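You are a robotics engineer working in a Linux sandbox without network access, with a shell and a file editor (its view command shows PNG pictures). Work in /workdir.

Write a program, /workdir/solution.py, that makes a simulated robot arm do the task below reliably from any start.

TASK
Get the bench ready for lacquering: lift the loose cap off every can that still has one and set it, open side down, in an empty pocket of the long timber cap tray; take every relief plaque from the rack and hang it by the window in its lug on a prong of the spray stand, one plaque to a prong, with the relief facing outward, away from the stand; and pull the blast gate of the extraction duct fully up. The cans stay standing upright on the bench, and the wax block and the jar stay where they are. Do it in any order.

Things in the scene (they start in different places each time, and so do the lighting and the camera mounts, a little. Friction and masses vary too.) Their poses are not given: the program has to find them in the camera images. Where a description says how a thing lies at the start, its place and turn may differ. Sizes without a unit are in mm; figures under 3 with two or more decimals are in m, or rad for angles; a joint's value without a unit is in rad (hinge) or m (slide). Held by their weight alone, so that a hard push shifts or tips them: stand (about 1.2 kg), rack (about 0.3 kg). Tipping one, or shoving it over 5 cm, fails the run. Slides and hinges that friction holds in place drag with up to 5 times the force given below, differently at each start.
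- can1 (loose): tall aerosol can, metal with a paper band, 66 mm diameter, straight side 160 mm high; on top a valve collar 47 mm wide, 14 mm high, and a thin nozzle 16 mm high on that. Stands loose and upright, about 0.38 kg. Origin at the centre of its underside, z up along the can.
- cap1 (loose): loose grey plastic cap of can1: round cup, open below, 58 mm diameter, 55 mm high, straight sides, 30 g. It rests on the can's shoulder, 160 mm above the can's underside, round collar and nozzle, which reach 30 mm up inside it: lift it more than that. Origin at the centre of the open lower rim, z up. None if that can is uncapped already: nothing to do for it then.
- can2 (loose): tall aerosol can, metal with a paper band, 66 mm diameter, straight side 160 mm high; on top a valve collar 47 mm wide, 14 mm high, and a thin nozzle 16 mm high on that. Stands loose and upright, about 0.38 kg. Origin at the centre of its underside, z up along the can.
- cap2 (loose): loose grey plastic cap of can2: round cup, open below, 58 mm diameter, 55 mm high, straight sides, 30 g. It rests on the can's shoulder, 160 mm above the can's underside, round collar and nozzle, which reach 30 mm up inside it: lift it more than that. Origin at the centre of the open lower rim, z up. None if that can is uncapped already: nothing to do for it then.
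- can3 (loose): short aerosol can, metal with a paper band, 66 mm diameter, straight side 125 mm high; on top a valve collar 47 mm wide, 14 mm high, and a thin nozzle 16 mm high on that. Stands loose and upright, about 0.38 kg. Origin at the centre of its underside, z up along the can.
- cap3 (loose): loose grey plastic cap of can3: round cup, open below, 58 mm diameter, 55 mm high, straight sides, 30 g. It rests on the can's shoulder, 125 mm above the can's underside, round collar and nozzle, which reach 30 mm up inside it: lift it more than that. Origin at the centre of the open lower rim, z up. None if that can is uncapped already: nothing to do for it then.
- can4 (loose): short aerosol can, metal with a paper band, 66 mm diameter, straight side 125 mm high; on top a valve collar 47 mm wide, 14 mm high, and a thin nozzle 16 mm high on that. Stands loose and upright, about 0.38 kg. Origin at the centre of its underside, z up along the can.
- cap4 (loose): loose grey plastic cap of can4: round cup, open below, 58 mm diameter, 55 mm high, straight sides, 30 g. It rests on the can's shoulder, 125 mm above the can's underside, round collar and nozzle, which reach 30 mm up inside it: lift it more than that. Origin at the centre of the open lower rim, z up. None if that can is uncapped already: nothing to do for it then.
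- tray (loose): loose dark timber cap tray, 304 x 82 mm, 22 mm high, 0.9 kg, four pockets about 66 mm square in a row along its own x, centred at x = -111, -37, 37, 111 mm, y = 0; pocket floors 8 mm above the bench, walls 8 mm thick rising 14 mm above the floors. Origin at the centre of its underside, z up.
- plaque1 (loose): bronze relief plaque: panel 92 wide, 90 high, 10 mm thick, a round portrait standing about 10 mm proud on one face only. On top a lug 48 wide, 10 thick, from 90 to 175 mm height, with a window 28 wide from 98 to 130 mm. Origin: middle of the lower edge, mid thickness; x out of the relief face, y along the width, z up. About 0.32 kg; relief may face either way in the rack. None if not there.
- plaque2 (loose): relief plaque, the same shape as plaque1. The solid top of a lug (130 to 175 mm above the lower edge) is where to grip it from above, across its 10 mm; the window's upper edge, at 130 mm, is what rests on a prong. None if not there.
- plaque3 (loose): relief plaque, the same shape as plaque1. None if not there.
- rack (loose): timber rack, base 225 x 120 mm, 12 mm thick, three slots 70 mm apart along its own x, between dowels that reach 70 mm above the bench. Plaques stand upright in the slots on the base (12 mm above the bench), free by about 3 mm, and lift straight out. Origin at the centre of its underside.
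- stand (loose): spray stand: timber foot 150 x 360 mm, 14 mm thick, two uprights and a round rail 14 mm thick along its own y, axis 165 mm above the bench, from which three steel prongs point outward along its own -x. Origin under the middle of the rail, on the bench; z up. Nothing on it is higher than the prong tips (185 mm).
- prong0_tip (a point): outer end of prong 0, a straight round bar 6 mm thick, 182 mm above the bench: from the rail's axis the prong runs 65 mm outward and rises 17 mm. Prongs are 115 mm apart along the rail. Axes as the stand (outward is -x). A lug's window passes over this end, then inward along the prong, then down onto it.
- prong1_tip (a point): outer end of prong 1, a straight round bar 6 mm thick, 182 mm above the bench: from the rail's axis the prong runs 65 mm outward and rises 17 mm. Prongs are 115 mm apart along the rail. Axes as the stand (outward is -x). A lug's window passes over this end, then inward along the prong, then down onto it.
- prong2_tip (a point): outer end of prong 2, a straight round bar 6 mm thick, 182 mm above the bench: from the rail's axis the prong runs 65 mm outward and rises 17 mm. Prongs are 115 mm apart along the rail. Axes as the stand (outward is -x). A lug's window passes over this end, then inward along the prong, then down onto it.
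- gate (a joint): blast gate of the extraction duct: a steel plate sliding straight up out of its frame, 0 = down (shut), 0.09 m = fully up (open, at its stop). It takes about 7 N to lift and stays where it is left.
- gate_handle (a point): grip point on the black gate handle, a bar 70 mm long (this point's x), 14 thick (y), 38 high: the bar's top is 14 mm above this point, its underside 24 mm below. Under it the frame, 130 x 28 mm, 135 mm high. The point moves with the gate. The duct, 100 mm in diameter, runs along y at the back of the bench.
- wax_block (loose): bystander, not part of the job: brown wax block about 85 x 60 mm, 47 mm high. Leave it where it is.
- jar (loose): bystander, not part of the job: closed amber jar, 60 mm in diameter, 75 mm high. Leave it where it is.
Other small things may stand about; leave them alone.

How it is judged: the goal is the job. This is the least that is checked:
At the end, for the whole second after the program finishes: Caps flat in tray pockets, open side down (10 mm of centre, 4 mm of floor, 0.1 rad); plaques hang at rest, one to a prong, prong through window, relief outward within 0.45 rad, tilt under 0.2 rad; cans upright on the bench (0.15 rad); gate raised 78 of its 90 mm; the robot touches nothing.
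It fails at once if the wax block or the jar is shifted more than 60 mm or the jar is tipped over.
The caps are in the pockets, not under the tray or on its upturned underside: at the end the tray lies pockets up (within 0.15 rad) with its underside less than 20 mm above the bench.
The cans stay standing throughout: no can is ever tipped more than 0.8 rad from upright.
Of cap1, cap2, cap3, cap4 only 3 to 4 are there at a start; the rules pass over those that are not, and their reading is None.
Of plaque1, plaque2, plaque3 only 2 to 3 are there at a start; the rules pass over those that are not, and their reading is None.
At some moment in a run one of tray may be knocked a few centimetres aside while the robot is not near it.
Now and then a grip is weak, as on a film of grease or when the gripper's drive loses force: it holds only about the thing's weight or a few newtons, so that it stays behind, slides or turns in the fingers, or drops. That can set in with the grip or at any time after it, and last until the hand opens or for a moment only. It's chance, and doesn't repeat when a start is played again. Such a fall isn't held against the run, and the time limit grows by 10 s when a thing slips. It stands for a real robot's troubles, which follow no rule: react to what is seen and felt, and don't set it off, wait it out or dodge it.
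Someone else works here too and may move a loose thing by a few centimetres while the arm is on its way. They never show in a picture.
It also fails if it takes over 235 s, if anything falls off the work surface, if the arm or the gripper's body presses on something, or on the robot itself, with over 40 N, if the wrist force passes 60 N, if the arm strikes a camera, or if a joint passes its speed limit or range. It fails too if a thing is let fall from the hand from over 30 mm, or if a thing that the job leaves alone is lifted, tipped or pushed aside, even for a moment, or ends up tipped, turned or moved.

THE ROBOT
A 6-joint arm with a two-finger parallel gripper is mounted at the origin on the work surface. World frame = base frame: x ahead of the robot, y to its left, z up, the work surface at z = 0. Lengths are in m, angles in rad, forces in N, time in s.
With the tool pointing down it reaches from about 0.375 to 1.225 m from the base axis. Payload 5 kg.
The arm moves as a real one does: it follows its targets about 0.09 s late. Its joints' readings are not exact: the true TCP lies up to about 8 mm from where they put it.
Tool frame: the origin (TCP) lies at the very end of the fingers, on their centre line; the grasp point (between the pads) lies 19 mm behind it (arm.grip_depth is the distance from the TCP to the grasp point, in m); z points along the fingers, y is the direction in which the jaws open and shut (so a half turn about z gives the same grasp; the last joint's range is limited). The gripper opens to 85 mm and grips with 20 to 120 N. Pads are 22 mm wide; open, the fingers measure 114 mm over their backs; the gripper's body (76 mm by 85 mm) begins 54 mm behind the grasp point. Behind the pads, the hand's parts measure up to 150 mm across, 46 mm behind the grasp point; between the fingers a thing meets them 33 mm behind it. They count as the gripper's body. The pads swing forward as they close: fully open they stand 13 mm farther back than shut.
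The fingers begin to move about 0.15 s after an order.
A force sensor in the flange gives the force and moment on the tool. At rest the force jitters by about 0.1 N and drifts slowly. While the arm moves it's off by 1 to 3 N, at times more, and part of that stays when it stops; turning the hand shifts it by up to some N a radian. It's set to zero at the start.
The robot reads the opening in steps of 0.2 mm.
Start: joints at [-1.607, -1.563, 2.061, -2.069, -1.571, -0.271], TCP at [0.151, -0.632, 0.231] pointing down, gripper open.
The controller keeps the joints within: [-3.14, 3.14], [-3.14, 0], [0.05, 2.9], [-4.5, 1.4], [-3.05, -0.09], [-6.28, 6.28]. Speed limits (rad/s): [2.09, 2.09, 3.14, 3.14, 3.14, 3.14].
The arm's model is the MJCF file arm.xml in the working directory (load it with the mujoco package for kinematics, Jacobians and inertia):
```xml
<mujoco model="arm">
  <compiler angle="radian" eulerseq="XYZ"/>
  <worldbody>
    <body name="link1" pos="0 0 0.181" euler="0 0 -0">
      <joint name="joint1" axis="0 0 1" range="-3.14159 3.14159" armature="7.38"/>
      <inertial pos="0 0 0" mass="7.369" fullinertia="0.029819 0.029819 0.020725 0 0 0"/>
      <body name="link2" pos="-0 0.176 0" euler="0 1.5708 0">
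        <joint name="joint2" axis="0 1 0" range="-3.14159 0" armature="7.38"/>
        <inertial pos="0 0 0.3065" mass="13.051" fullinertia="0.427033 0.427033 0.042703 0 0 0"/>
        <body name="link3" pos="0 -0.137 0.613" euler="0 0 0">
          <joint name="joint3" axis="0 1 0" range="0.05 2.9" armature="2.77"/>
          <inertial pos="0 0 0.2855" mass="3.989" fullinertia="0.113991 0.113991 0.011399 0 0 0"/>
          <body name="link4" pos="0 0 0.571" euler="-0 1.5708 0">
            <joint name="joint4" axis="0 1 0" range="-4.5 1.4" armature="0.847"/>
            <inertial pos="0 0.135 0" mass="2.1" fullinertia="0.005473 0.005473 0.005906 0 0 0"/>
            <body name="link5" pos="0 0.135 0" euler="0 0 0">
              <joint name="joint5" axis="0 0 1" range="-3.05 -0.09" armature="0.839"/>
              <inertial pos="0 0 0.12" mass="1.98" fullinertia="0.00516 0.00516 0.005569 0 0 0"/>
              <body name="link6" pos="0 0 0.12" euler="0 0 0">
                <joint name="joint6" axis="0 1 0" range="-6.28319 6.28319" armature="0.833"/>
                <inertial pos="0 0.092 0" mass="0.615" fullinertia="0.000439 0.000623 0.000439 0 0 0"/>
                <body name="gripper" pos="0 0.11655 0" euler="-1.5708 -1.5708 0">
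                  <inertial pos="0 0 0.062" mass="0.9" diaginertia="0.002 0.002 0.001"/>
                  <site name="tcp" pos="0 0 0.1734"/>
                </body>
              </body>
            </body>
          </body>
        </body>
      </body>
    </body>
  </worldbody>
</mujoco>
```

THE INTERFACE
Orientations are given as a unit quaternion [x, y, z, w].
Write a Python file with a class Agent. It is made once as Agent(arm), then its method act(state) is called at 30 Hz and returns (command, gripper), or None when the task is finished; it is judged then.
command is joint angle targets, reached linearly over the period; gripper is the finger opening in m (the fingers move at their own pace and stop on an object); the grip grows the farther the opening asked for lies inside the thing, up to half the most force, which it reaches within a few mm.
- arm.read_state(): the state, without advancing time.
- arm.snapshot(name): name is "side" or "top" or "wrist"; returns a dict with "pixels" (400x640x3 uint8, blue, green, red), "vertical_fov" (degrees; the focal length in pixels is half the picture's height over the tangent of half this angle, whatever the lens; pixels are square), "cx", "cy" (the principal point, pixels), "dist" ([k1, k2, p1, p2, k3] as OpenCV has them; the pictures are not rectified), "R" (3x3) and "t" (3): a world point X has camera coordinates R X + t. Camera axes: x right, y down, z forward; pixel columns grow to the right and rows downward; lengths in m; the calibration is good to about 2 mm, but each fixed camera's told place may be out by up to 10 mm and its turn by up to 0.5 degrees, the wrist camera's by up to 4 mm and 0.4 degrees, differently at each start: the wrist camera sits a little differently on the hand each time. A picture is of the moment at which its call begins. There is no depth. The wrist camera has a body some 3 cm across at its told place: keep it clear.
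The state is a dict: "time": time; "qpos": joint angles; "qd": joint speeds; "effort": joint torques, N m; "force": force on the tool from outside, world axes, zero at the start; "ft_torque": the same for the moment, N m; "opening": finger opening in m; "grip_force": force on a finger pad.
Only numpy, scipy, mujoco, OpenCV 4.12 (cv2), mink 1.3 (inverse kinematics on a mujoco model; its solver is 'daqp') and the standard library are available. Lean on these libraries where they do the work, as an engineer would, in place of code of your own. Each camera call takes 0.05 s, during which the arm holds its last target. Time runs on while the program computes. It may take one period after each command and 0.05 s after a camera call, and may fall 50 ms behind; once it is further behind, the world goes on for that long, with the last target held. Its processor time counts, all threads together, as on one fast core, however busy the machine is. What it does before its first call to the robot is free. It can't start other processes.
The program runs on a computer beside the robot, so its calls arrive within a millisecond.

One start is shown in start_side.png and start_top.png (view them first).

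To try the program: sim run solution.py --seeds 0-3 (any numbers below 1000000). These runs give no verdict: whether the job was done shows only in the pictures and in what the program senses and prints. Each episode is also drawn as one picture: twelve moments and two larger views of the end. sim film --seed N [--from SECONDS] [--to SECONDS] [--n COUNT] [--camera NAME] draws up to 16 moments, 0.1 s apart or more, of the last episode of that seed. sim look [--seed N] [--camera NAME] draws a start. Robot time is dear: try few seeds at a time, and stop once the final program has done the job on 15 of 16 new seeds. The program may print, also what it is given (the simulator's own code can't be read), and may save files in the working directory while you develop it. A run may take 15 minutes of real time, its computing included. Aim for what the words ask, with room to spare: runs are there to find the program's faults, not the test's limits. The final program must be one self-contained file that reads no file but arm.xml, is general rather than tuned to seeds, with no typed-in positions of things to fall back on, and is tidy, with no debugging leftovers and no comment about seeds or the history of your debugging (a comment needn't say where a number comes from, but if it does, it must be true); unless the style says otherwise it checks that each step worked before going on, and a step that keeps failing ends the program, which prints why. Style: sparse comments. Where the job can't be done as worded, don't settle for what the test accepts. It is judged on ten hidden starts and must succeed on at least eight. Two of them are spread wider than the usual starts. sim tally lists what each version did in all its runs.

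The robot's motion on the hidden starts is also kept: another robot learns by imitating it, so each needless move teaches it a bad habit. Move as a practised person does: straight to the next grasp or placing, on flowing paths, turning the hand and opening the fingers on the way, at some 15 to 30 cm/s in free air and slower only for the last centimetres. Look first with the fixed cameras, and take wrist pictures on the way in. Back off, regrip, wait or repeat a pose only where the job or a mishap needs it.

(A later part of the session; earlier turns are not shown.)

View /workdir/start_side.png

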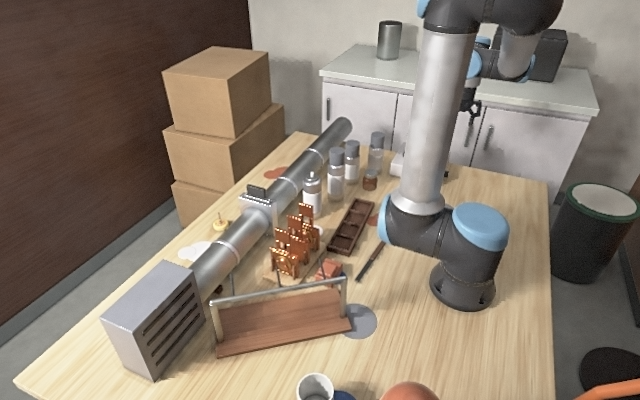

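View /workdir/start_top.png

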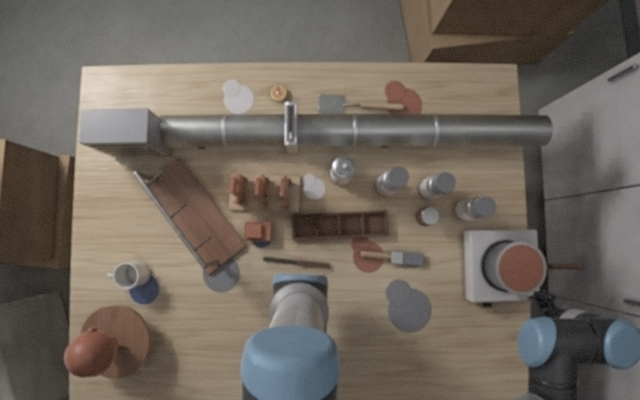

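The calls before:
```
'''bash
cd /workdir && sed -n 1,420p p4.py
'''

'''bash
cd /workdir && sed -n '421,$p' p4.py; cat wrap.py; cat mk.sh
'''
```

```text
# --------------------------------------------------------------------- job

@dataclass
class Grasp:
    pose: np.ndarray
    width: float
    lift: float  # how far to rise before moving sideways
    force: float
    seat: np.ndarray = None  # where the thing was


class Agent:
    """The job is a generator that yields once a control period; the mover runs beside it."""

    def __init__(self, arm):
        self.arm = arm
        self.scene, self.mover = Scene(), Mover()
        self.grip = 0.085
        self.forces = deque(maxlen=10)
        self.load = self.held = None  # the thing in the hand, and its pose in the tool frame
        self.grasp = self.slipped = None
        self.wary = False  # in free air, where any push is a collision
        self.free_force = None  # while set, the hand gives way sideways
        self.rise = 0.0  # height to reach before moving sideways
        self.level = 0.0  # where the arm's readings put the bench
        self.pockets, self.prongs = {}, {}
        self.checked, self.strays, self.reversed = set(), set(), set()
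        self.views = deque(maxlen=2)
        self.job = self.run()

    def act(self, state):
        self.sense(state)
        self.forces.append(np.array(state['force']))
        try:
            mishap = self.reflex()
            if mishap:
                self.job.throw(mishap)
            else:
                next(self.job)
        except StopIteration:
            return None
        except Failure as failure:
            print(f'Stopped: {failure}')
            return None
        if self.load and self.grasp.force < FIRM_GRIP:
            self.grip_lightly()
        if self.free_force is not None:
            self.mover.give(1e-5 * np.clip(self.forces[-1] - self.free_force, -30, 30)[:2])
        return self.mover.step(), self.grip

    def sense(self, state):
        self.state = state
        self.tool, self.upper_arm = self.mover.frames(state['qpos'])

    def run(self):
        self.survey()
        mishaps = Counter()
        while task := self.next_task():
            what, step, thing = task
            try:
                yield from step(thing)
            except Mishap as mishap:
                mishaps[thing] += 1
                print(f'Trying to {what}: {mishap}')
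                self.free_force, self.wary = None, False
                if mishaps[thing] > 5:
                    raise Failure(f'could not {what}: {mishap}')
                yield
        print('Done')

    def survey(self):
        scene = self.scene
        self.mover.start(self.state['qpos'])
        top, self.side, self.lens = (View(self.arm.snapshot(name)) for name in ('top', 'side', 'wrist'))
        correction, quality = wrist_correction(self.lens, self.tool, self.state['opening'])
        self.mount = self.lens.extrinsic @ self.tool @ (correction if quality > 0.3 else frame())
        scene.upper_arm.pose = self.upper_arm
        Survey(scene, top, self.side).everything()
        scene.upper_arm.pose = None

    def next_task(self):
        scene = self.scene

        def from_stand(thing):
            return np.linalg.norm(thing.position - scene.rail.position)

        if self.slipped:
            return 'recover from a slip', self.recover, self.slipped
        if self.load:
            if self.load.shape is CAP:
                return 'set a cap in the tray', self.place_cap, self.load
            return 'hang a plaque', self.place_plaque, self.load
        for thing in self.strays:
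            return 'find a fallen thing', self.find, thing
        waiting = [(cap.pose is not None, from_stand(can), i) for i, (can, cap) in enumerate(zip(scene.cans, scene.caps))
                   if cap not in self.pockets and (cap.pose is not None or can not in self.checked)]
        if waiting:
            return 'take a cap', self.pick_cap, scene.caps[max(waiting)[-1]]
        for plaque in self.reversed:
            return 'turn a plaque round', self.unhang, plaque
        if self.racked():
            return 'take a plaque', self.pick_plaque, min(self.racked(), key=from_stand)
        if scene.handle not in self.checked:
            return 'open the gate', self.open_gate, scene.handle

    # -- gripping and feeling

    def grip_lightly(self):
        force, opening = self.state['grip_force'], self.state['opening']
        if force < 0.25 * self.grasp.force:
            self.grip = self.grasp.width - 0.005
        else:
            self.grip = max(self.grip, opening - 0.0013) + 2e-6 * (force - self.grasp.force)

    def weak(self):
        return self.state['grip_force'] < 0.4 * self.grasp.force

    def empty(self):
        return self.state['opening'] < self.grasp.width - 0.0025 or self.state['grip_force'] < 0.02

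    def over_seat(self):
        return np.linalg.norm((self.mover.target - self.grasp.pose)[:2]) < 0.012

    def reflex(self):
        """Halt at once on a slip or a bump. A weak grip still carries a cap, but nothing heavier."""
        mover = self.mover
        if self.load and (self.empty() or (self.load.shape is not CAP and self.weak() and self.over_seat())):
            self.aim_hand()
            self.slipped, self.load = self.load, None
            mover.halt(lifted(mover.target, max(0, self.tool[2, 3] - mover.target[2])))
            return Mishap('it slipped from the fingers' if self.empty() else 'the grip went weak')
        push = self.forces[-1] - np.median(self.forces, 0)
        if self.wary and max(push[2], np.linalg.norm(push[:2])) > 14:
            self.stop()
            self.rise = self.tool[2, 3] + 0.04
            return Mishap('the hand met something')

    def recover(self, thing):
        """Put the thing back and grip it afresh, or else leave it to be looked for."""
        mover, grasp = self.mover, self.grasp
        self.slipped, at_seat = None, self.over_seat()
        if not at_seat:
            self.strays.add(thing)
        elif thing.shape is not HANDLE:
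            thing.pose = grasp.seat
            if not self.empty():
                low = lifted(grasp.pose, min(0.02, mover.lead[2] - grasp.pose[2]))
                mover.add(low, LIFT_SPEED)
                yield from self.until(lambda: self.empty() or self.tool[2, 3] < grasp.pose[2] + 0.024)
                if not self.empty():
                    yield from self.release(grasp.width + 0.012)
                    yield from self.take(thing, grasp.pose, grasp.width, grasp.lift)
                    return
                self.stop()
        self.rise = mover.lead[2] + (0 if at_seat else 0.04)
        yield from self.release(grasp.width + 0.022)

    @staticmethod
    def until(condition):
        while not condition():
            yield

    def pause(self, seconds):
        end = self.state['time'] + seconds
        yield from self.until(lambda: self.state['time'] >= end)

    def distance(self, pose):
        return np.linalg.norm(self.tool[:3, 3] - pose[:3])

    def stop(self):
        """Halt a little short of where the hand is, to take back its lag."""
        here, target = self.tool[:3, 3], self.mover.target
        self.mover.halt(np.r_[here - 0.5 * (target[:3] - here), target[3:]])

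    def feel(self, limit, direction=UP, done=None):
        """Go on with the queued motion unless something pushes back; returns whether it did."""
        base = np.mean(self.forces, 0)

        def touched():
            return (self.forces[-1] - base) @ direction > limit

        yield from self.until(lambda: touched() or (done() if done else self.mover.resting))
        if not touched():
            return False
        self.stop()
        yield
        return True

    def take(self, thing, pose, width, lift, meanwhile=()):
        """Go down to the grasp and close; a thing that cannot shift is closed on gently, giving way to it."""
        self.mover.add(pose, NEAR_SPEED)
        if (yield from self.feel(10)):
            self.rise = self.mover.lead[2] + 0.04
            raise Mishap('a finger met something on the way down')
        if thing.shape is HANDLE:
            self.free_force = np.mean(self.forces, 0)
            self.grip = width + 0.008
            while self.grip > width - 0.002:
                self.grip -= 0.001
                yield
        self.grip = width - 0.004
        end = self.state['time'] + 0.8
        yield
        yield from meanwhile
        yield from self.until(lambda: self.state['time'] > end or
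                              (self.state['grip_force'] > 10 and self.state['opening'] < width + 0.001))
        yield
        if abs(self.state['opening'] - width + 0.0003) > 0.0018:
            yield from self.release(width + 0.022)
            self.rise = self.mover.lead[2] + 0.05
            raise Mishap('the fingers did not close on it')
        self.load, self.rise = thing, pose[2] + lift
        self.grasp = Grasp(pose, width, lift, LIGHT_GRIP if thing.shape is CAP else FIRM_GRIP)
        self.held = np.linalg.inv(self.tool) @ thing.pose
        if thing.shape is not HANDLE:
            self.held[1, 3] = 0
            view = self.look()
            if self.scene.refine([thing], view, self.play(0.004, 0.003 if thing.shape is CAP else 0.001, 0.01)) > ENOUGH:
                self.held = np.linalg.inv(view.tool) @ thing.pose
            thing.pose = self.grasp.seat = view.tool @ self.held
            return view

    def release(self, opening):
        self.aim_hand()
        self.load, self.grip = None, min(opening, 0.085)
        end, enough = self.state['time'] + 1.0, self.state['opening'] + 0.002
        yield from self.until(lambda: self.state['opening'] > enough or self.state['time'] > end)

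    # -- finding the way

    def obstacles(self, *ignored):
        scene, rows = self.scene, []

        def wall(pose, a, b, radius, top):
            rows.append([*apply(pose, [a, b])[:, :2].ravel(), radius, top])

        origin = np.zeros(3)
        for can in scene.cans:
            if can not in ignored:
                wall(can.pose, origin, origin, 0.033, can.position[2])
                wall(can.pose, origin, origin, 0.024, can.position[2] + 0.014)
                wall(can.pose, origin, origin, 0.007, can.position[2] + 0.030)
                if can not in self.checked:
                    wall(can.pose, origin, origin, 0.042, max(CAN_HEIGHTS) + CAP_HEIGHT)
        for thing in scene.caps + scene.plaques:
            if thing.pose is not None and thing is not self.load and thing not in ignored:
                if thing.shape is CAP:
                    wall(thing.pose, origin, origin, 0.029, thing.position[2] + CAP_HEIGHT)
                else:
                    wall(thing.pose, (0, -0.036, 0), (0, 0.036, 0), 0.013, thing.position[2] + 0.09)
                    wall(thing.pose, (0, -0.02, 0), (0, 0.02, 0), 0.006, thing.position[2] + PLAQUE_HEIGHT)
        if scene.jar.pose is not None:
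            wall(scene.jar.pose, origin, origin, 0.033, 0.075)
        wall(scene.duct.pose, (0, -0.8, 0), (0, 0.8, 0), 0.05, 0.115)
        wall(scene.frame.pose, (-0.055, 0, 0), (0.055, 0, 0), 0.02, 0.135)
        wall(scene.handle.pose, (-0.03, 0, 0), (0.03, 0, 0), 0.008, scene.handle.position[2])
        wall(scene.rail.pose, (0, -0.17, 0), (0, 0.17, 0), 0.008, 0.174)
        for y in PRONGS:
            wall(scene.rail.pose, (0, y, 0), (-0.065, y, 0), 0.003, 0.187)
        return np.array(rows)

    def columns(self):
        columns = hand_columns(max(self.grip, self.state['opening']))
        if self.load is None:
            return columns
        if self.load.shape is CAP:
            feet, radius = [(0, 0, 0)], 0.029
        else:
            feet, radius = grid([0], span(0.036, 0.018), [0]), 0.013
        return np.vstack([columns, np.c_[apply(self.held, feet), np.full(len(feet), radius)]])

    def travel(self, end, arrive):
        """Head for a pose over everything in the way, first rising clear of where the hand is."""
        mover = self.mover
        mover.queue.clear()
        climb = max(0, self.rise - mover.lead[2])
        start = lifted(mover.lead, climb)
        mover.add(start, LIFT_SPEED)
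        for pose in arch(start, end, self.columns(), self.obstacles(), min(climb, 0.02), arrive):
            mover.add(pose, min(FREE_SPEED, 0.13 + 2.5 * np.linalg.norm((pose - end)[:3])))

    def approach(self, name, goal, landmarks, look, on_leaving):
        """Travel to the first of the goal's poses and go on slowly to the second, looking twice on the way.

        Returns the goal's poses as last seen, or None if the goal has turned out to need no visit.
        """
        mover = self.mover

        def head_in():
            poses = goal()
            if poses is not None:
                outer, inner = poses[:2]
                self.travel(outer, 0.02 if (outer - inner)[2] > np.linalg.norm((outer - inner)[:2]) else 0)
                mover.add(inner, NEAR_SPEED)
            return poses

        def in_view():
            distance = self.distance(poses[0])
            return distance < 0.1 or (distance < 0.16 and self.in_sight(self.aim(self.lens), landmarks()))

        poses = head_in()
        yield from on_leaving(head_in)
        yield from self.until(lambda: self.tool[2, 3] > self.rise - 0.003 or not mover.queue)
        self.rise, self.wary = 0.0, True
        poses = poses if goal() is not None else None
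        yield from self.until(lambda: poses is None or len(mover.queue) < 6 or in_view())
        if poses is not None and len(mover.queue) >= 6 and (yield from look()):
            poses = head_in()
        for attempt in range(4):
            if poses is None:
                return None
            yield from self.until(lambda: len(mover.queue) <= 1)
            yield from self.pause(0.12)
            if (yield from look()):
                fresh = goal()
                if fresh is not None and np.abs((fresh[0] - poses[0]) * (1, 1, 0.5, 0.03, 0.05)).max() < 0.008:
                    mover.queue.clear()
                    mover.add(fresh[1], NEAR_SPEED)
                    self.wary = False
                    return fresh
            elif attempt:
                self.travel(lifted(poses[0], 0.05 * attempt), 0)
                yield from self.until(lambda: mover.resting)
                yield from look()
            poses = head_in()
            yield from self.until(lambda: poses is None or self.distance(poses[0]) < 0.03 or not mover.queue)
        raise NotSeen(f'the {name} is not where it was seen')

    def nearest_turn(self, yaw, period):
        """The equivalent of a heading that needs the least turning within the last joint's range."""
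        now = self.mover.lead[3]
        options = now + wrap(yaw - now, period) + period * np.arange(-1, 2)
        return min(options, key=lambda o: abs(o - now) + 10 * (abs(o) > 5.0))

    def freest(self, pose, opening, obstacles, *turns):
        """The pose turned about the vertical for room around the hand, and what that choice costs."""
        poses = pose + np.outer(span(np.pi / 2, np.pi / 24), (0, 0, 0, 1, 0))
        room = clearance(poses, hand_columns(opening), obstacles)
        cost = 150 * np.maximum(0.012 - room, 0) + 15 * np.maximum(0.025 - room, 0)
        cost += np.mean([np.abs(poses[:, 3] - yaw) for yaw in (pose[3], *turns)], 0) / 2
        return poses[cost.argmin()], cost.min()

    # -- looking

    def aim_hand(self):
        self.scene.place_hand(self.tool, self.state['opening'])
        if self.load:
            self.load.pose = self.tool @ self.held

    def aim(self, view):
        view.tool, view.opening = self.tool, self.state['opening']
        view.extrinsic = self.mount @ np.linalg.inv(self.tool)
        self.aim_hand()
        return view

    def look(self):
        self.sense(self.arm.read_state())
        return self.aim(View(self.arm.snapshot('wrist'), self.lens.bench))

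    def locate(self, group, view, slack, offsets, sure=SURE, enough=ENOUGH):
        """Fit a group where it is expected or, failing that, within the offsets."""
        scene, start = self.scene, group[0].pose
        options = [(scene.refine(group, view, slack), group[0].pose)]
        yield
        if options[0][0] < sure:
            scene.move(group, start)
            view.edge_map(2.5)
            yield
            scene.search(group, [view], offsets, 2.5)
            yield
            nearby = grid(span(0.004, 0.001), span(0.004, 0.001), span(slack[2], 0.003), span(0.4 * slack[5], 0.02))
            scene.search(group, [view], nearby, 1.0)
            yield
            options.append((scene.refine(group, view, slack, (3, 2, 2)), group[0].pose))
        quality, pose = max(options, key=lambda option: option[0])
        scene.move(group, pose if quality >= enough else start)
        return quality >= enough

    def in_sight(self, view, points, share=0.8):
        return self.scene.visible(view, points).mean() > share

    def play(self, across, down, turn):
        """The freedoms that the load has between the fingers."""
        if self.load.shape is PLAQUE:
            return 0.002, across, down, turn, 0.015, 0
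        return across, 0.001, down, 0, turn, 0

    def check_load(self, view):
        """Measure how the load sits in the fingers; returns how far it has slid down."""
        scene, load = self.scene, self.load
        expected = view.tool @ self.held
        load.pose = expected
        unmoved = scene.refine([load], view, self.play(0.001, 0.001, 0.01), (3, 2, 2))
        load.pose = expected
        yield
        if unmoved > SURE:
            return 0.0
        offsets, options = grid([0], [0], np.arange(-0.034, 0.016, 0.001), [0]), []
        for angle in (0, -0.15, 0.15, -0.3, 0.3):
            load.pose = view.tool @ PADS @ twist((0, 0, 0, 0, angle, 0)) @ np.linalg.inv(PADS) @ self.held
            scene.search([load], [view], offsets)
            options.append((scene.refine([load], view, self.play(0.002, 0.003, 0.05), (4, 2, 2)), load.pose))
            load.pose = expected
            yield
            if options[0][0] > SURE or unmoved > 0.5:
                break
        quality, pose = max(options, key=lambda option: option[0])
        if quality < max(0.55, unmoved + 0.15):
            return 0.0
        load.pose, self.held = pose, np.linalg.inv(view.tool) @ pose
        return expected[2, 3] - pose[2, 3]

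    def righting(self):
        """The pitch that holds the load upright."""
        pitch = -np.arctan2(self.held[0, 2], -self.held[2, 2])
        return pitch if abs(pitch) > 0.04 else 0.0

    def lifting(self, head_in):
        """While the load comes up: see that it does so with the hand."""
        yield from self.until(lambda: self.tool[2, 3] > self.rise - 0.036 or not self.mover.queue)
```

```text
        if self.rise:
            view = self.look()
            slid = yield from self.check_load(view)
            if slid > 0.003:
                self.rise += slid
                head_in()
            if self.load.shape is CAP and self.in_sight(view, self.rim(), 0.3):
                if (yield from self.locate_tray(view, 0.6)):
                    head_in()

    def leaving(self, opening):
        def on_leaving(_):
            """Once clear: set the fingers for the next grasp, and see that the last thing stayed put."""
            yield from self.until(lambda: self.tool[2, 3] > self.rise - 0.003 or not self.mover.queue)
            self.grip = opening
            for places, check in ((self.pockets, self.in_pocket), (self.prongs, self.on_stand)):
                for thing in set(places) - self.checked:
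                    if not (yield from check(thing)):
                        del places[thing]
                        self.strays.add(thing)
                        raise Mishap('the last thing is not where it was put')
                    self.checked.add(thing)
                    if thing in self.reversed:
                        raise Mishap('the last plaque faces the stand')
        return on_leaving

    def find(self, thing):
        pose = np.r_[thing.position[:2], 0.33, self.mover.lead[3], 0]
        self.travel(pose, 0)
        yield from self.until(lambda: self.mover.resting)
        self.look()
        self.arm.snapshot('side')
        self.arm.snapshot('top')
        raise Failure('a thing has fallen')

    # -- caps

    def can_top(self, can, cap):
        return circle(0.028, 10) + can.position + (0.032 if cap.pose is None else CAP_HEIGHT) * UP

    def locate_can(self, view, can, cap):
        """Find a can and tell its height and whether it wears a cap."""
        scene = self.scene
        before = can.pose, cap.pose

        def group():
            return [can] if cap.pose is None else [can, cap]

        def fit():
            quality = scene.refine(group(), view, ROUND)
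            lid = apply(can.pose, CAP.patches['plain'])
            lid = lid[scene.visible(view, lid)]
            plain = len(lid) > 14 and view.sample(view.colour('plain'), view.project(lid)[None]).mean() > 0.72
            return quality * (len(lid) > 14 and plain == (cap.pose is not None)), can.pose, cap.pose

        options = [fit()]
        for height, capped in itertools.product(CAN_HEIGHTS, (True, False)) if options[0][0] < 0.52 else ():
            can.pose, cap.pose = before
            yield
            can.pose = frame((*before[0][:2, 3], height + 0.002))
            cap.pose = can.pose if capped else None
            offsets = grid(span(0.076, 0.004), span(0.076, 0.004), [0], [0])
            others = [c.position[:2] - can.position[:2] for c in scene.cans if c is not can]
            scene.search(group(), [view], offsets[cdist(offsets[:, :2], others).min(1) > 0.055], 2.5)
            options.append(fit())
        quality, *poses = max(options, key=lambda option: option[0])
        can.pose, cap.pose = poses if quality > ENOUGH else before
        if quality > ENOUGH:
            self.checked.add(can)
        yield
        return quality > ENOUGH

    def glance(self):
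        """Use the pictures taken on the way in to check the other cans in them."""
        scene = self.scene
        while self.views:
            view = self.views.popleft()
            for can, cap in zip(scene.cans, scene.caps):
                scene.place_hand(view.tool, view.opening)
                if can not in self.checked and self.in_sight(view, self.can_top(can, cap)):
                    yield from self.locate_can(view, can, cap)

    def pick_cap(self, cap):
        can = self.scene.cans[self.scene.caps.index(cap)]
        yaw = self.mover.lead[3]
        placing = self.choose_pocket(cap, can.position)[1][3]

        def goal():
            if can in self.checked and cap.pose is None:
                return None
            height = can.position[2] if can in self.checked else max(CAN_HEIGHTS)
            pose = np.r_[can.position[:2], height + CAP_HEIGHT - CAP_DEPTH, yaw, 0]
            return from_above(self.freest(pose, CAP_OPENING, self.obstacles(can, cap), placing)[0], CAP_DEPTH)

        def look():
            self.views.append(self.look())
            return (yield from self.locate_can(self.views[-1], can, cap))

        try:
            poses = yield from self.approach('can', goal, lambda: self.can_top(can, cap), look, self.leaving(CAP_OPENING))
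        except NotSeen:
            if can not in self.checked and self.scene.next_best_can is not None:
                can.pose, cap.pose, self.scene.next_best_can = self.scene.next_best_can, None, can.pose
            raise
        if poses is None:
            return
        pose = poses[-1]
        cap.pose = frame(cap.position, pose[3])
        yield from self.take(cap, pose, 0.058, 0.042, self.glance())
        self.level = cap.position[2] - min(CAN_HEIGHTS, key=lambda h: abs(h - can.position[2]))

    def locate_tray(self, view, enough):
        """Its walls look alike, so a fit is tried again one wall's thickness and one pocket along."""
        scene, tray = self.scene, self.scene.tray
        group = [tray, *self.pockets]
        scene.ground(group, self.level)
        start, options = tray.pose, []

        def fit(pose):
            scene.move(group, pose)
            score = scene.search(group, [view], grid(span(0.012, 0.002), span(0.012, 0.002), [0], span(0.04, 0.04)))
            pose = tray.pose
            scene.move(group, start)
            yield
            for shift in (0, -0.008, 0.008):
                scene.move(group, pose @ frame((shift, 0, 0)))
                quality = scene.refine(group, view, FLAT, (3, 2, 2))
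                quality *= self.pockets_agree(view)
                options.append((score + quality, (quality, tray.pose)))
                if quality > 0.72:
                    break
            scene.move(group, start)
            yield

        yield from fit(start)
        if best_of(options)[0] < 0.6:
            scene.search(group, [view], grid(span(0.05, 0.005), span(0.05, 0.005), [0], span(0.2, 0.1)), 2.5)
            poses = [tray.pose @ frame((shift, 0, 0)) for shift in (0, -0.074, 0.074)]
            scene.move(group, start)
            yield
            for pose in poses:
                if np.linalg.norm((pose - start)[:2, 3]) < 0.075:
                    yield from fit(pose)
        quality, pose = best_of(options)
        scene.move(group, pose if quality > enough else start)
        return quality > enough

    def pockets_agree(self, view):
        """Whether the picture shows grey in the filled pockets and only there."""
        for pocket in POCKETS:
            filled = pocket in self.pockets.values()
            spot = np.vstack([circle(0.008, 5), circle(0.018, 9)]) + self.pocket_floor(pocket) + filled * CAP_HEIGHT * UP
            spot = spot[self.scene.visible(view, spot)]
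            if len(spot) > 7:
                grey = np.median(view.sample(view.colour('grey'), view.project(spot)[None]))
                if grey < 0.3 if filled else grey > 0.97:
                    return False
        return True

    def rim(self):
        return apply(self.scene.tray.pose, border(152, 41, 22) / 1000)

    def pocket_floor(self, pocket):
        return np.r_[apply(self.scene.tray.pose, (pocket, 0, 0))[:2], self.level + POCKET_FLOOR]

    def over_pocket(self, pocket, yaw, obstacles):
        pose = np.r_[self.pocket_floor(pocket) + (CAP_HEIGHT - CAP_DEPTH) * UP, yaw, 0]
        return self.freest(pose, CAP_RELEASE, obstacles)

    def choose_pocket(self, cap, source):
        free = [x for x in POCKETS if x not in self.pockets.values()]
        obstacles = self.obstacles(cap)
        options = [self.over_pocket(x, self.mover.lead[3], obstacles) for x in free]
        sources = [source] + [c.position for c in self.scene.caps
                              if c is not cap and c.pose is not None and c not in self.pockets]
        costs = [[cost + 20 * np.sum((pose[:2] - s[:2]) ** 2) for pose, cost in options] for s in sources[:len(free)]]
        best = linear_sum_assignment(costs)[1][0]
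        return free[best], options[best][0]

    def place_cap(self, cap):
        pocket, first = self.choose_pocket(cap, self.grasp.pose[:3])

        def goal():
            pose = self.over_pocket(pocket, first[3], self.obstacles())[0]
            pose[4] = self.righting()
            pose[:3] += self.pocket_floor(pocket) - (tool_frame(pose) @ self.held)[:3, 3]
            return from_above(pose, CAP_HEIGHT if self.pockets else 0.03)

        def look():
            view = self.look()
            yield from self.check_load(view)
            return (yield from self.locate_tray(view, 0.52))

        pose = (yield from self.approach('tray', goal, self.rim, look, self.lifting))[-1]
        self.mover.add(lifted(pose, 0.024), 0.12)
        self.mover.add(lifted(pose, 0.0015), 0.05)
        self.mover.add(lifted(pose, -0.003), CREEP_SPEED)
        weak = self.weak()
        touched = yield from self.feel(5, done=lambda: self.mover.resting or self.weak() != weak)
        if self.weak() != weak and self.tool[2, 3] > pose[2] + 0.01:
            self.stop()
            yield
            raise Mishap('the grip changed')
        if touched and self.tool[2, 3] > pose[2] + 0.007:
            self.rise = self.tool[2, 3] + 0.02
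            yield from self.pause(0.1)
            raise Mishap('the cap met the wall of its pocket')
        yield from self.release(CAP_RELEASE)
        cap.pose, cap.loose = frame(self.pocket_floor(pocket)), True
        self.pockets[cap] = pocket
        self.rise = cap.position[2] + CAP_HEIGHT + 0.012

    def in_pocket(self, cap):
        centre = cap.pose
        offsets = grid(span(0.008, 0.002), span(0.008, 0.002), [0], [0])
        found = yield from self.locate([cap], self.look(), ROUND, offsets, 0.5)
        error, cap.pose = np.abs(cap.pose - centre).max(), centre
        return found and error < 0.008

    # -- plaques

    def racked(self):
        return [p for p in self.scene.plaques if p.pose is not None and p not in self.prongs and p is not self.load]

    @staticmethod
    def lug_top(plaque):
        return apply(plaque.pose, grid((-0.005, 0.005), span(0.024, 0.012), [PLAQUE_HEIGHT]))

    def relief_side(self, view, plaque):
        """Seen edge-on, the portrait stands out from its face in a stronger colour than what lies beyond."""
        side = np.sign(apply(np.linalg.inv(plaque.pose), view.eye)[0])
        red, yellow, _ = view.tones
        near, beyond = (view.sample(red + yellow, view.project(apply(plaque.pose, patch))[None])
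                        for patch in (grid(side * x, span(0.008, 0.004), 0.046 + span(0.008, 0.004))
                                      for x in np.array([(0.010, 0.012), (0.020, 0.023)])))
        return side if np.percentile(near, 60) > 1.25 * np.median(beyond) else -side

    def shows_gilt(self, view, plaque):
        """Seen face-on, the portrait has a gilt ring, yellower than the lug."""
        side = np.sign(apply(np.linalg.inv(plaque.pose), view.eye)[0])
        ring = np.vstack([circle(r, 24) for r in (0.021, 0.025, 0.029)])[:, [2, 0, 1]] + (0.007 * side, 0, 0.046)
        lug = grid([0.005 * side], span(0.016, 0.004), np.arange(0.134, 0.168, 0.004))
        ring, lug = (p[self.scene.visible(view, p)] for p in (apply(plaque.pose, ring), apply(plaque.pose, lug)))
        if len(ring) < 20 or len(lug) < 10:
            return False
        red, yellow, _ = view.tones
        ring, lug = (view.sample(yellow - red, view.project(points)[None]) for points in (ring, lug))
        return np.percentile(ring, 65) - np.median(lug) > 0.09

    def locate_plaque(self, view, group, height):
        """Find the first of the group; if it is not where expected, it may lean or all may have moved."""
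        scene, plaque = self.scene, group[0]
        scene.ground(group, height)
        start = plaque.pose
        options = [(scene.refine([plaque], view, LEANING), (plaque.pose, np.eye(4)))]
        plaque.pose = start
        yield
        if options[0][0] < SURE:
            scene.search(group, [view], grid(span(0.05, 0.005), span(0.05, 0.005), [0], span(0.16, 0.08)), 2.5)
            rough, shift = plaque.pose, plaque.pose @ np.linalg.inv(start)
            scene.move(group, start)
            for lean in (0, -0.09, 0.09, -0.045, 0.045):
                yield
                plaque.pose = frame(rough[:3, 3], heading(rough)) @ twist((-0.1 * lean, 0, 0, 0, lean, 0))
                scene.search([plaque], [view], grid(span(0.012, 0.002), span(0.012, 0.002), [0], span(0.05, 0.05)))
                options.append((scene.refine([plaque], view, LEANING, (3, 2, 2)), (plaque.pose, shift)))
                plaque.pose = start
                if options[-1][0] > SURE + 0.05:
                    break
        quality, (pose, shift) = max(options, key=lambda option: option[0])
        if quality > 0.5:
            scene.move(group, shift @ start)
            plaque.pose = pose
        return quality > 0.5

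    def grasp_lug(self, plaque, group, height, lift):
        """A plaque that leans in its slot is grasped where it would stand upright, with the fingers wider."""
        reach = PLAQUE_HEIGHT - LUG_DEPTH

        def goal():
            grasp = plaque.position + reach * np.r_[np.clip(plaque.pose[:2, 2], -0.02, 0.02), 1]
            return from_above(np.r_[grasp, self.nearest_turn(heading(plaque.pose) + np.pi / 2, np.pi), 0], LUG_DEPTH)

        def look():
            found = yield from self.locate_plaque(self.look(), group, height)
            self.grip = LUG_OPENING + 2 * PLAQUE_HEIGHT * max(0, abs(plaque.pose[2, 0]) - 0.03)
            return found

        poses = yield from self.approach('plaque', goal, lambda: self.lug_top(plaque), look, self.leaving(LUG_OPENING))
        plaque.pose = frame(poses[-1][:3] - reach * UP, heading(plaque.pose))
        return (yield from self.take(plaque, poses[-1], 0.010, lift))

    def turn_load_round(self):
        """Relabel the load's faces, so that its relief is on +x."""
        self.held = self.held @ frame(yaw=np.pi)
        self.grasp.seat = self.grasp.seat @ frame(yaw=np.pi)

    def pick_plaque(self, plaque):
        group = [plaque] + [p for p in self.racked() if p is not plaque]
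        view = yield from self.grasp_lug(plaque, group, self.level + RACK_FLOOR, 0.068)
        if self.relief_side(view, plaque) < 0:
            self.turn_load_round()

    def unhang(self, plaque):
        yield from self.grasp_lug(plaque, [plaque], plaque.position[2], 0)
        self.turn_load_round()
        del self.prongs[plaque]
        self.reversed.remove(plaque)
        self.checked.remove(plaque)
        clear = lifted(self.mover.lead, 0.012)
        self.mover.add(clear, 0.04)
        self.mover.add(clear + np.r_[self.scene.rail.pose[:3, :3] @ (-0.14, 0, 0.036), 0, 0], NEAR_SPEED)
        yield from self.until(lambda: not self.mover.queue)

    def place_plaque(self, plaque):
        scene, mover = self.scene, self.mover
        free = [y for y in PRONGS if y not in self.prongs.values()]
        prong = min(free, key=lambda y: np.linalg.norm(apply(scene.rail.pose, (-0.065, y, 0.18)) - self.tool[:3, 3]))

        def on_prong(out, play):
            """Tool pose with the plaque this far out from the rail and this much play over the prong."""
            edge = apply(scene.rail.pose, (-out, prong, 0))
            edge[2] = self.level + 0.168 + (out + 0.005) * 17 / 65 + play
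            yaw = heading(scene.rail.pose) + np.pi + np.sign(heading(self.held)) * np.pi / 2
            pose = np.r_[0, 0, 0, self.nearest_turn(yaw, 2 * np.pi), self.righting()]
            pose[:3] = edge - apply(tool_frame(pose) @ self.held, (0, 0, 0.130))
            return pose

        def bar():
            return apply(scene.rail.pose, np.linspace((-0.01, prong, 0.171), (-0.065, prong, 0.185), 9))

        def look():
            view = self.look()
            yield from self.check_load(view)
            group = [scene.rail, *self.prongs]
            scene.ground(group, self.level)
            offsets = grid(span(0.048, 0.004), span(0.048, 0.004), [0], span(0.08, 0.04))
            found = yield from self.locate(group, view, FLAT, offsets, 0.75, 0.6)
            scene.foot.pose = scene.rail.pose
            return found

        yield from self.approach('stand', lambda: (on_prong(0.112, 0.013), on_prong(0.082, 0.013)), bar, look,
                                 self.lifting)
        mover.add(on_prong(0.022, 0.012), NEAR_SPEED)
        mover.add(on_prong(0.016, 0.0025), 0.035)
        mover.add(on_prong(0.016, -0.006), CREEP_SPEED)
        touched = yield from self.feel(7, 0.5 * UP - scene.rail.pose[:3, 0], lambda: len(mover.queue) <= 1)
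        if touched and self.distance(on_prong(0.016, 0)) > 0.025:
            mover.add(on_prong(0.112, 0.016), NEAR_SPEED)
            yield from self.until(lambda: not mover.queue)
            raise Mishap('the lug met the prong')
        if not touched:
            yield from self.feel(3.5)
        yield from self.release(0.028)
        self.prongs[plaque], plaque.loose = prong, True
        self.rise = mover.lead[2] + LUG_DEPTH + 0.012

    def on_stand(self, plaque):
        """Check from the side, where its back should show."""
        scene, pose = self.scene, plaque.pose
        self.aim_hand()
        view = View(self.arm.snapshot('side'), self.side.bench)
        view.edge_map(1.5)
        yield
        scene.register([plaque, scene.rail, scene.foot], view)
        yield
        scene.search([plaque], [view], grid(span(0.006, 0.003), span(0.008, 0.002), [0], [0]), 1.0)
        found = scene.refine([plaque], view, LEANING, (2, 2)) > 0.4
        if found and self.shows_gilt(view, plaque):
            self.reversed.add(plaque)
        plaque.pose = pose
        return found

    # -- gate

    def locate_handle(self, view):
        scene = self.scene
        offsets = grid(span(0.02, 0.002), span(0.02, 0.002), [0.003], [0])
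        if not (yield from self.locate([scene.frame], view, (0.01, 0.01, 0.003, 0, 0, 0.02), offsets)):
            return False
        before, scene.handle.pose = scene.handle.pose, scene.frame.pose @ frame(HANDLE_SHUT * UP)
        scene.search([scene.handle], [view], grid(span(0.001, 0.001), span(0.001, 0.001), np.arange(-0.004, 0.097, 0.002), [0]), 1.0)
        found = scene.refine([scene.handle], view, (0.001, 0.001, 0.004, 0, 0, 0), (2, 2)) > 0.48
        if not found:
            scene.handle.pose = scene.frame.pose @ frame((before[2, 3] - scene.frame.position[2]) * UP)
        return found

    def open_gate(self, handle):
        scene, mover = self.scene, self.mover

        def goal():
            pose = np.r_[handle.position - HANDLE_DEPTH * UP, self.nearest_turn(heading(handle.pose), np.pi), 0]
            return from_above(pose, HANDLE_DEPTH)

        def top():
            return apply(handle.pose, grid(span(0.035, 0.01), (-0.007, 0.007), [0]))

        def remaining():
            return HANDLE_OPEN + scene.frame.position[2] - handle.position[2]

        poses = yield from self.approach('gate', goal, top, lambda: self.locate_handle(self.look()), self.leaving(0.03))
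        yield from self.take(handle, poses[-1], 0.014, 0)
        travel = remaining()
        end = lifted(mover.lead, travel)
        pulls = []

        def at_stop(margin):
            return pulls[-1] > 48 or (len(pulls) > 20 and pulls[-1] > np.median(pulls[10:]) + margin)

        def pull(margin, done):
            while True:
                pulls.append(self.free_force[2] - self.forces[-1][2])
                if at_stop(margin) or done():
                    return at_stop(margin)
                yield

        mover.add(lifted(end, -min(travel, 0.012)), 0.09)
        mover.add(lifted(end, -min(travel, 0.005)), 0.025)
        stopped = yield from pull(8, lambda: not mover.queue)
        if not stopped:
            drag = np.median(pulls[len(pulls) // 2:])
            mover.add(lifted(mover.lead, 0.022), np.interp(drag, (15, 35), (0.009, 0.005)))
            stopped = yield from pull(5, lambda: mover.resting)
        self.stop()
        self.free_force = None
        yield from self.release(0.03)
        mover.add(lifted(mover.lead, HANDLE_DEPTH + 0.025), LIFT_SPEED)
        yield from self.until(lambda: mover.resting)
        felt = remaining()
        seen = remaining() if (yield from self.locate_handle(self.look())) else felt
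        print('gate', stopped, felt, seen, np.median(pulls))
        if not stopped or min(felt, seen) > 0.006 or seen > 0.012:
            raise Mishap('the gate is not at its stop')
        self.checked.add(handle)

# ---- dev wrapper
import pickle as _pk, time as _tm, hashlib as _h, traceback as _tb
_Base=Agent
class _Arm:
    def __init__(s,arm,ag): s.a=arm;s.ag=ag
    def read_state(s): return s.a.read_state()
    def snapshot(s,n):
        st=s.a.read_state();c=s.a.snapshot(n);ag=s.ag
        if ag.f is None:
            k=_h.md5(c['R'].tobytes()).hexdigest()[:4];ag.f=open(f'data/r_{k}.pkl','wb');_print('log',k)
        ag.ids[id(c['pixels'])]=len(ag.keep);ag.keep.append(c['pixels']);ag.put('shot',dict(name=n,st=st,shot=c));return c
_print=print
_ag=[None]
def print(*a): _print('%6.2f'%_ag[0].state['time'],*a,flush=True)
_refine=Scene.refine
def _ref(sc,group,view,*a,**k):
    p0=group[0].pose;q=_refine(sc,group,view,*a,**k);ag=_ag[0]
    i=sc.things.index(group[0]);nm=[n for n,v in globals().items() if v is group[0].shape][0]
    ag.put('fit',dict(shot=ag.ids[id(view.pixels)],nm=nm,i=i,g=[sc.things.index(t) for t in group],q=q,p0=p0,poses=[t.pose for t in sc.things],ext=view.extrinsic,bench=view.bench,tool=getattr(view,'tool',None),held=group[0] is ag.load))
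    return q
Scene.refine=_ref
class Agent(_Base):
    def __init__(s,arm):
        _ag[0]=s;s.f=None;s.ids={};s.keep=[];s.ev={}
        super().__init__(_Arm(arm,s))
    def put(s,k,v):
        if s.f: _pk.dump((k,v),s.f);s.f.flush()
    def act(s,st):
        t=_tm.process_time()
        try: r=super().act(st)
        except Exception: _print(_tb.format_exc()); r=None
        names=[];g=s.job
        while g is not None and hasattr(g,'gi_code'): names.append(g.gi_code.co_name);g=g.gi_yieldfrom
        s.put('tick',dict(st=st,q=None if r is None else r[0],grip=s.grip,cpu=_tm.process_time()-t,target=s.mover.target,nq=len(s.mover.queue),where=names))
        return r
cd /workdir; cat p1.py p2.py p3.py p4.py > solution.py; cat solution.py wrap.py > trial.py
```

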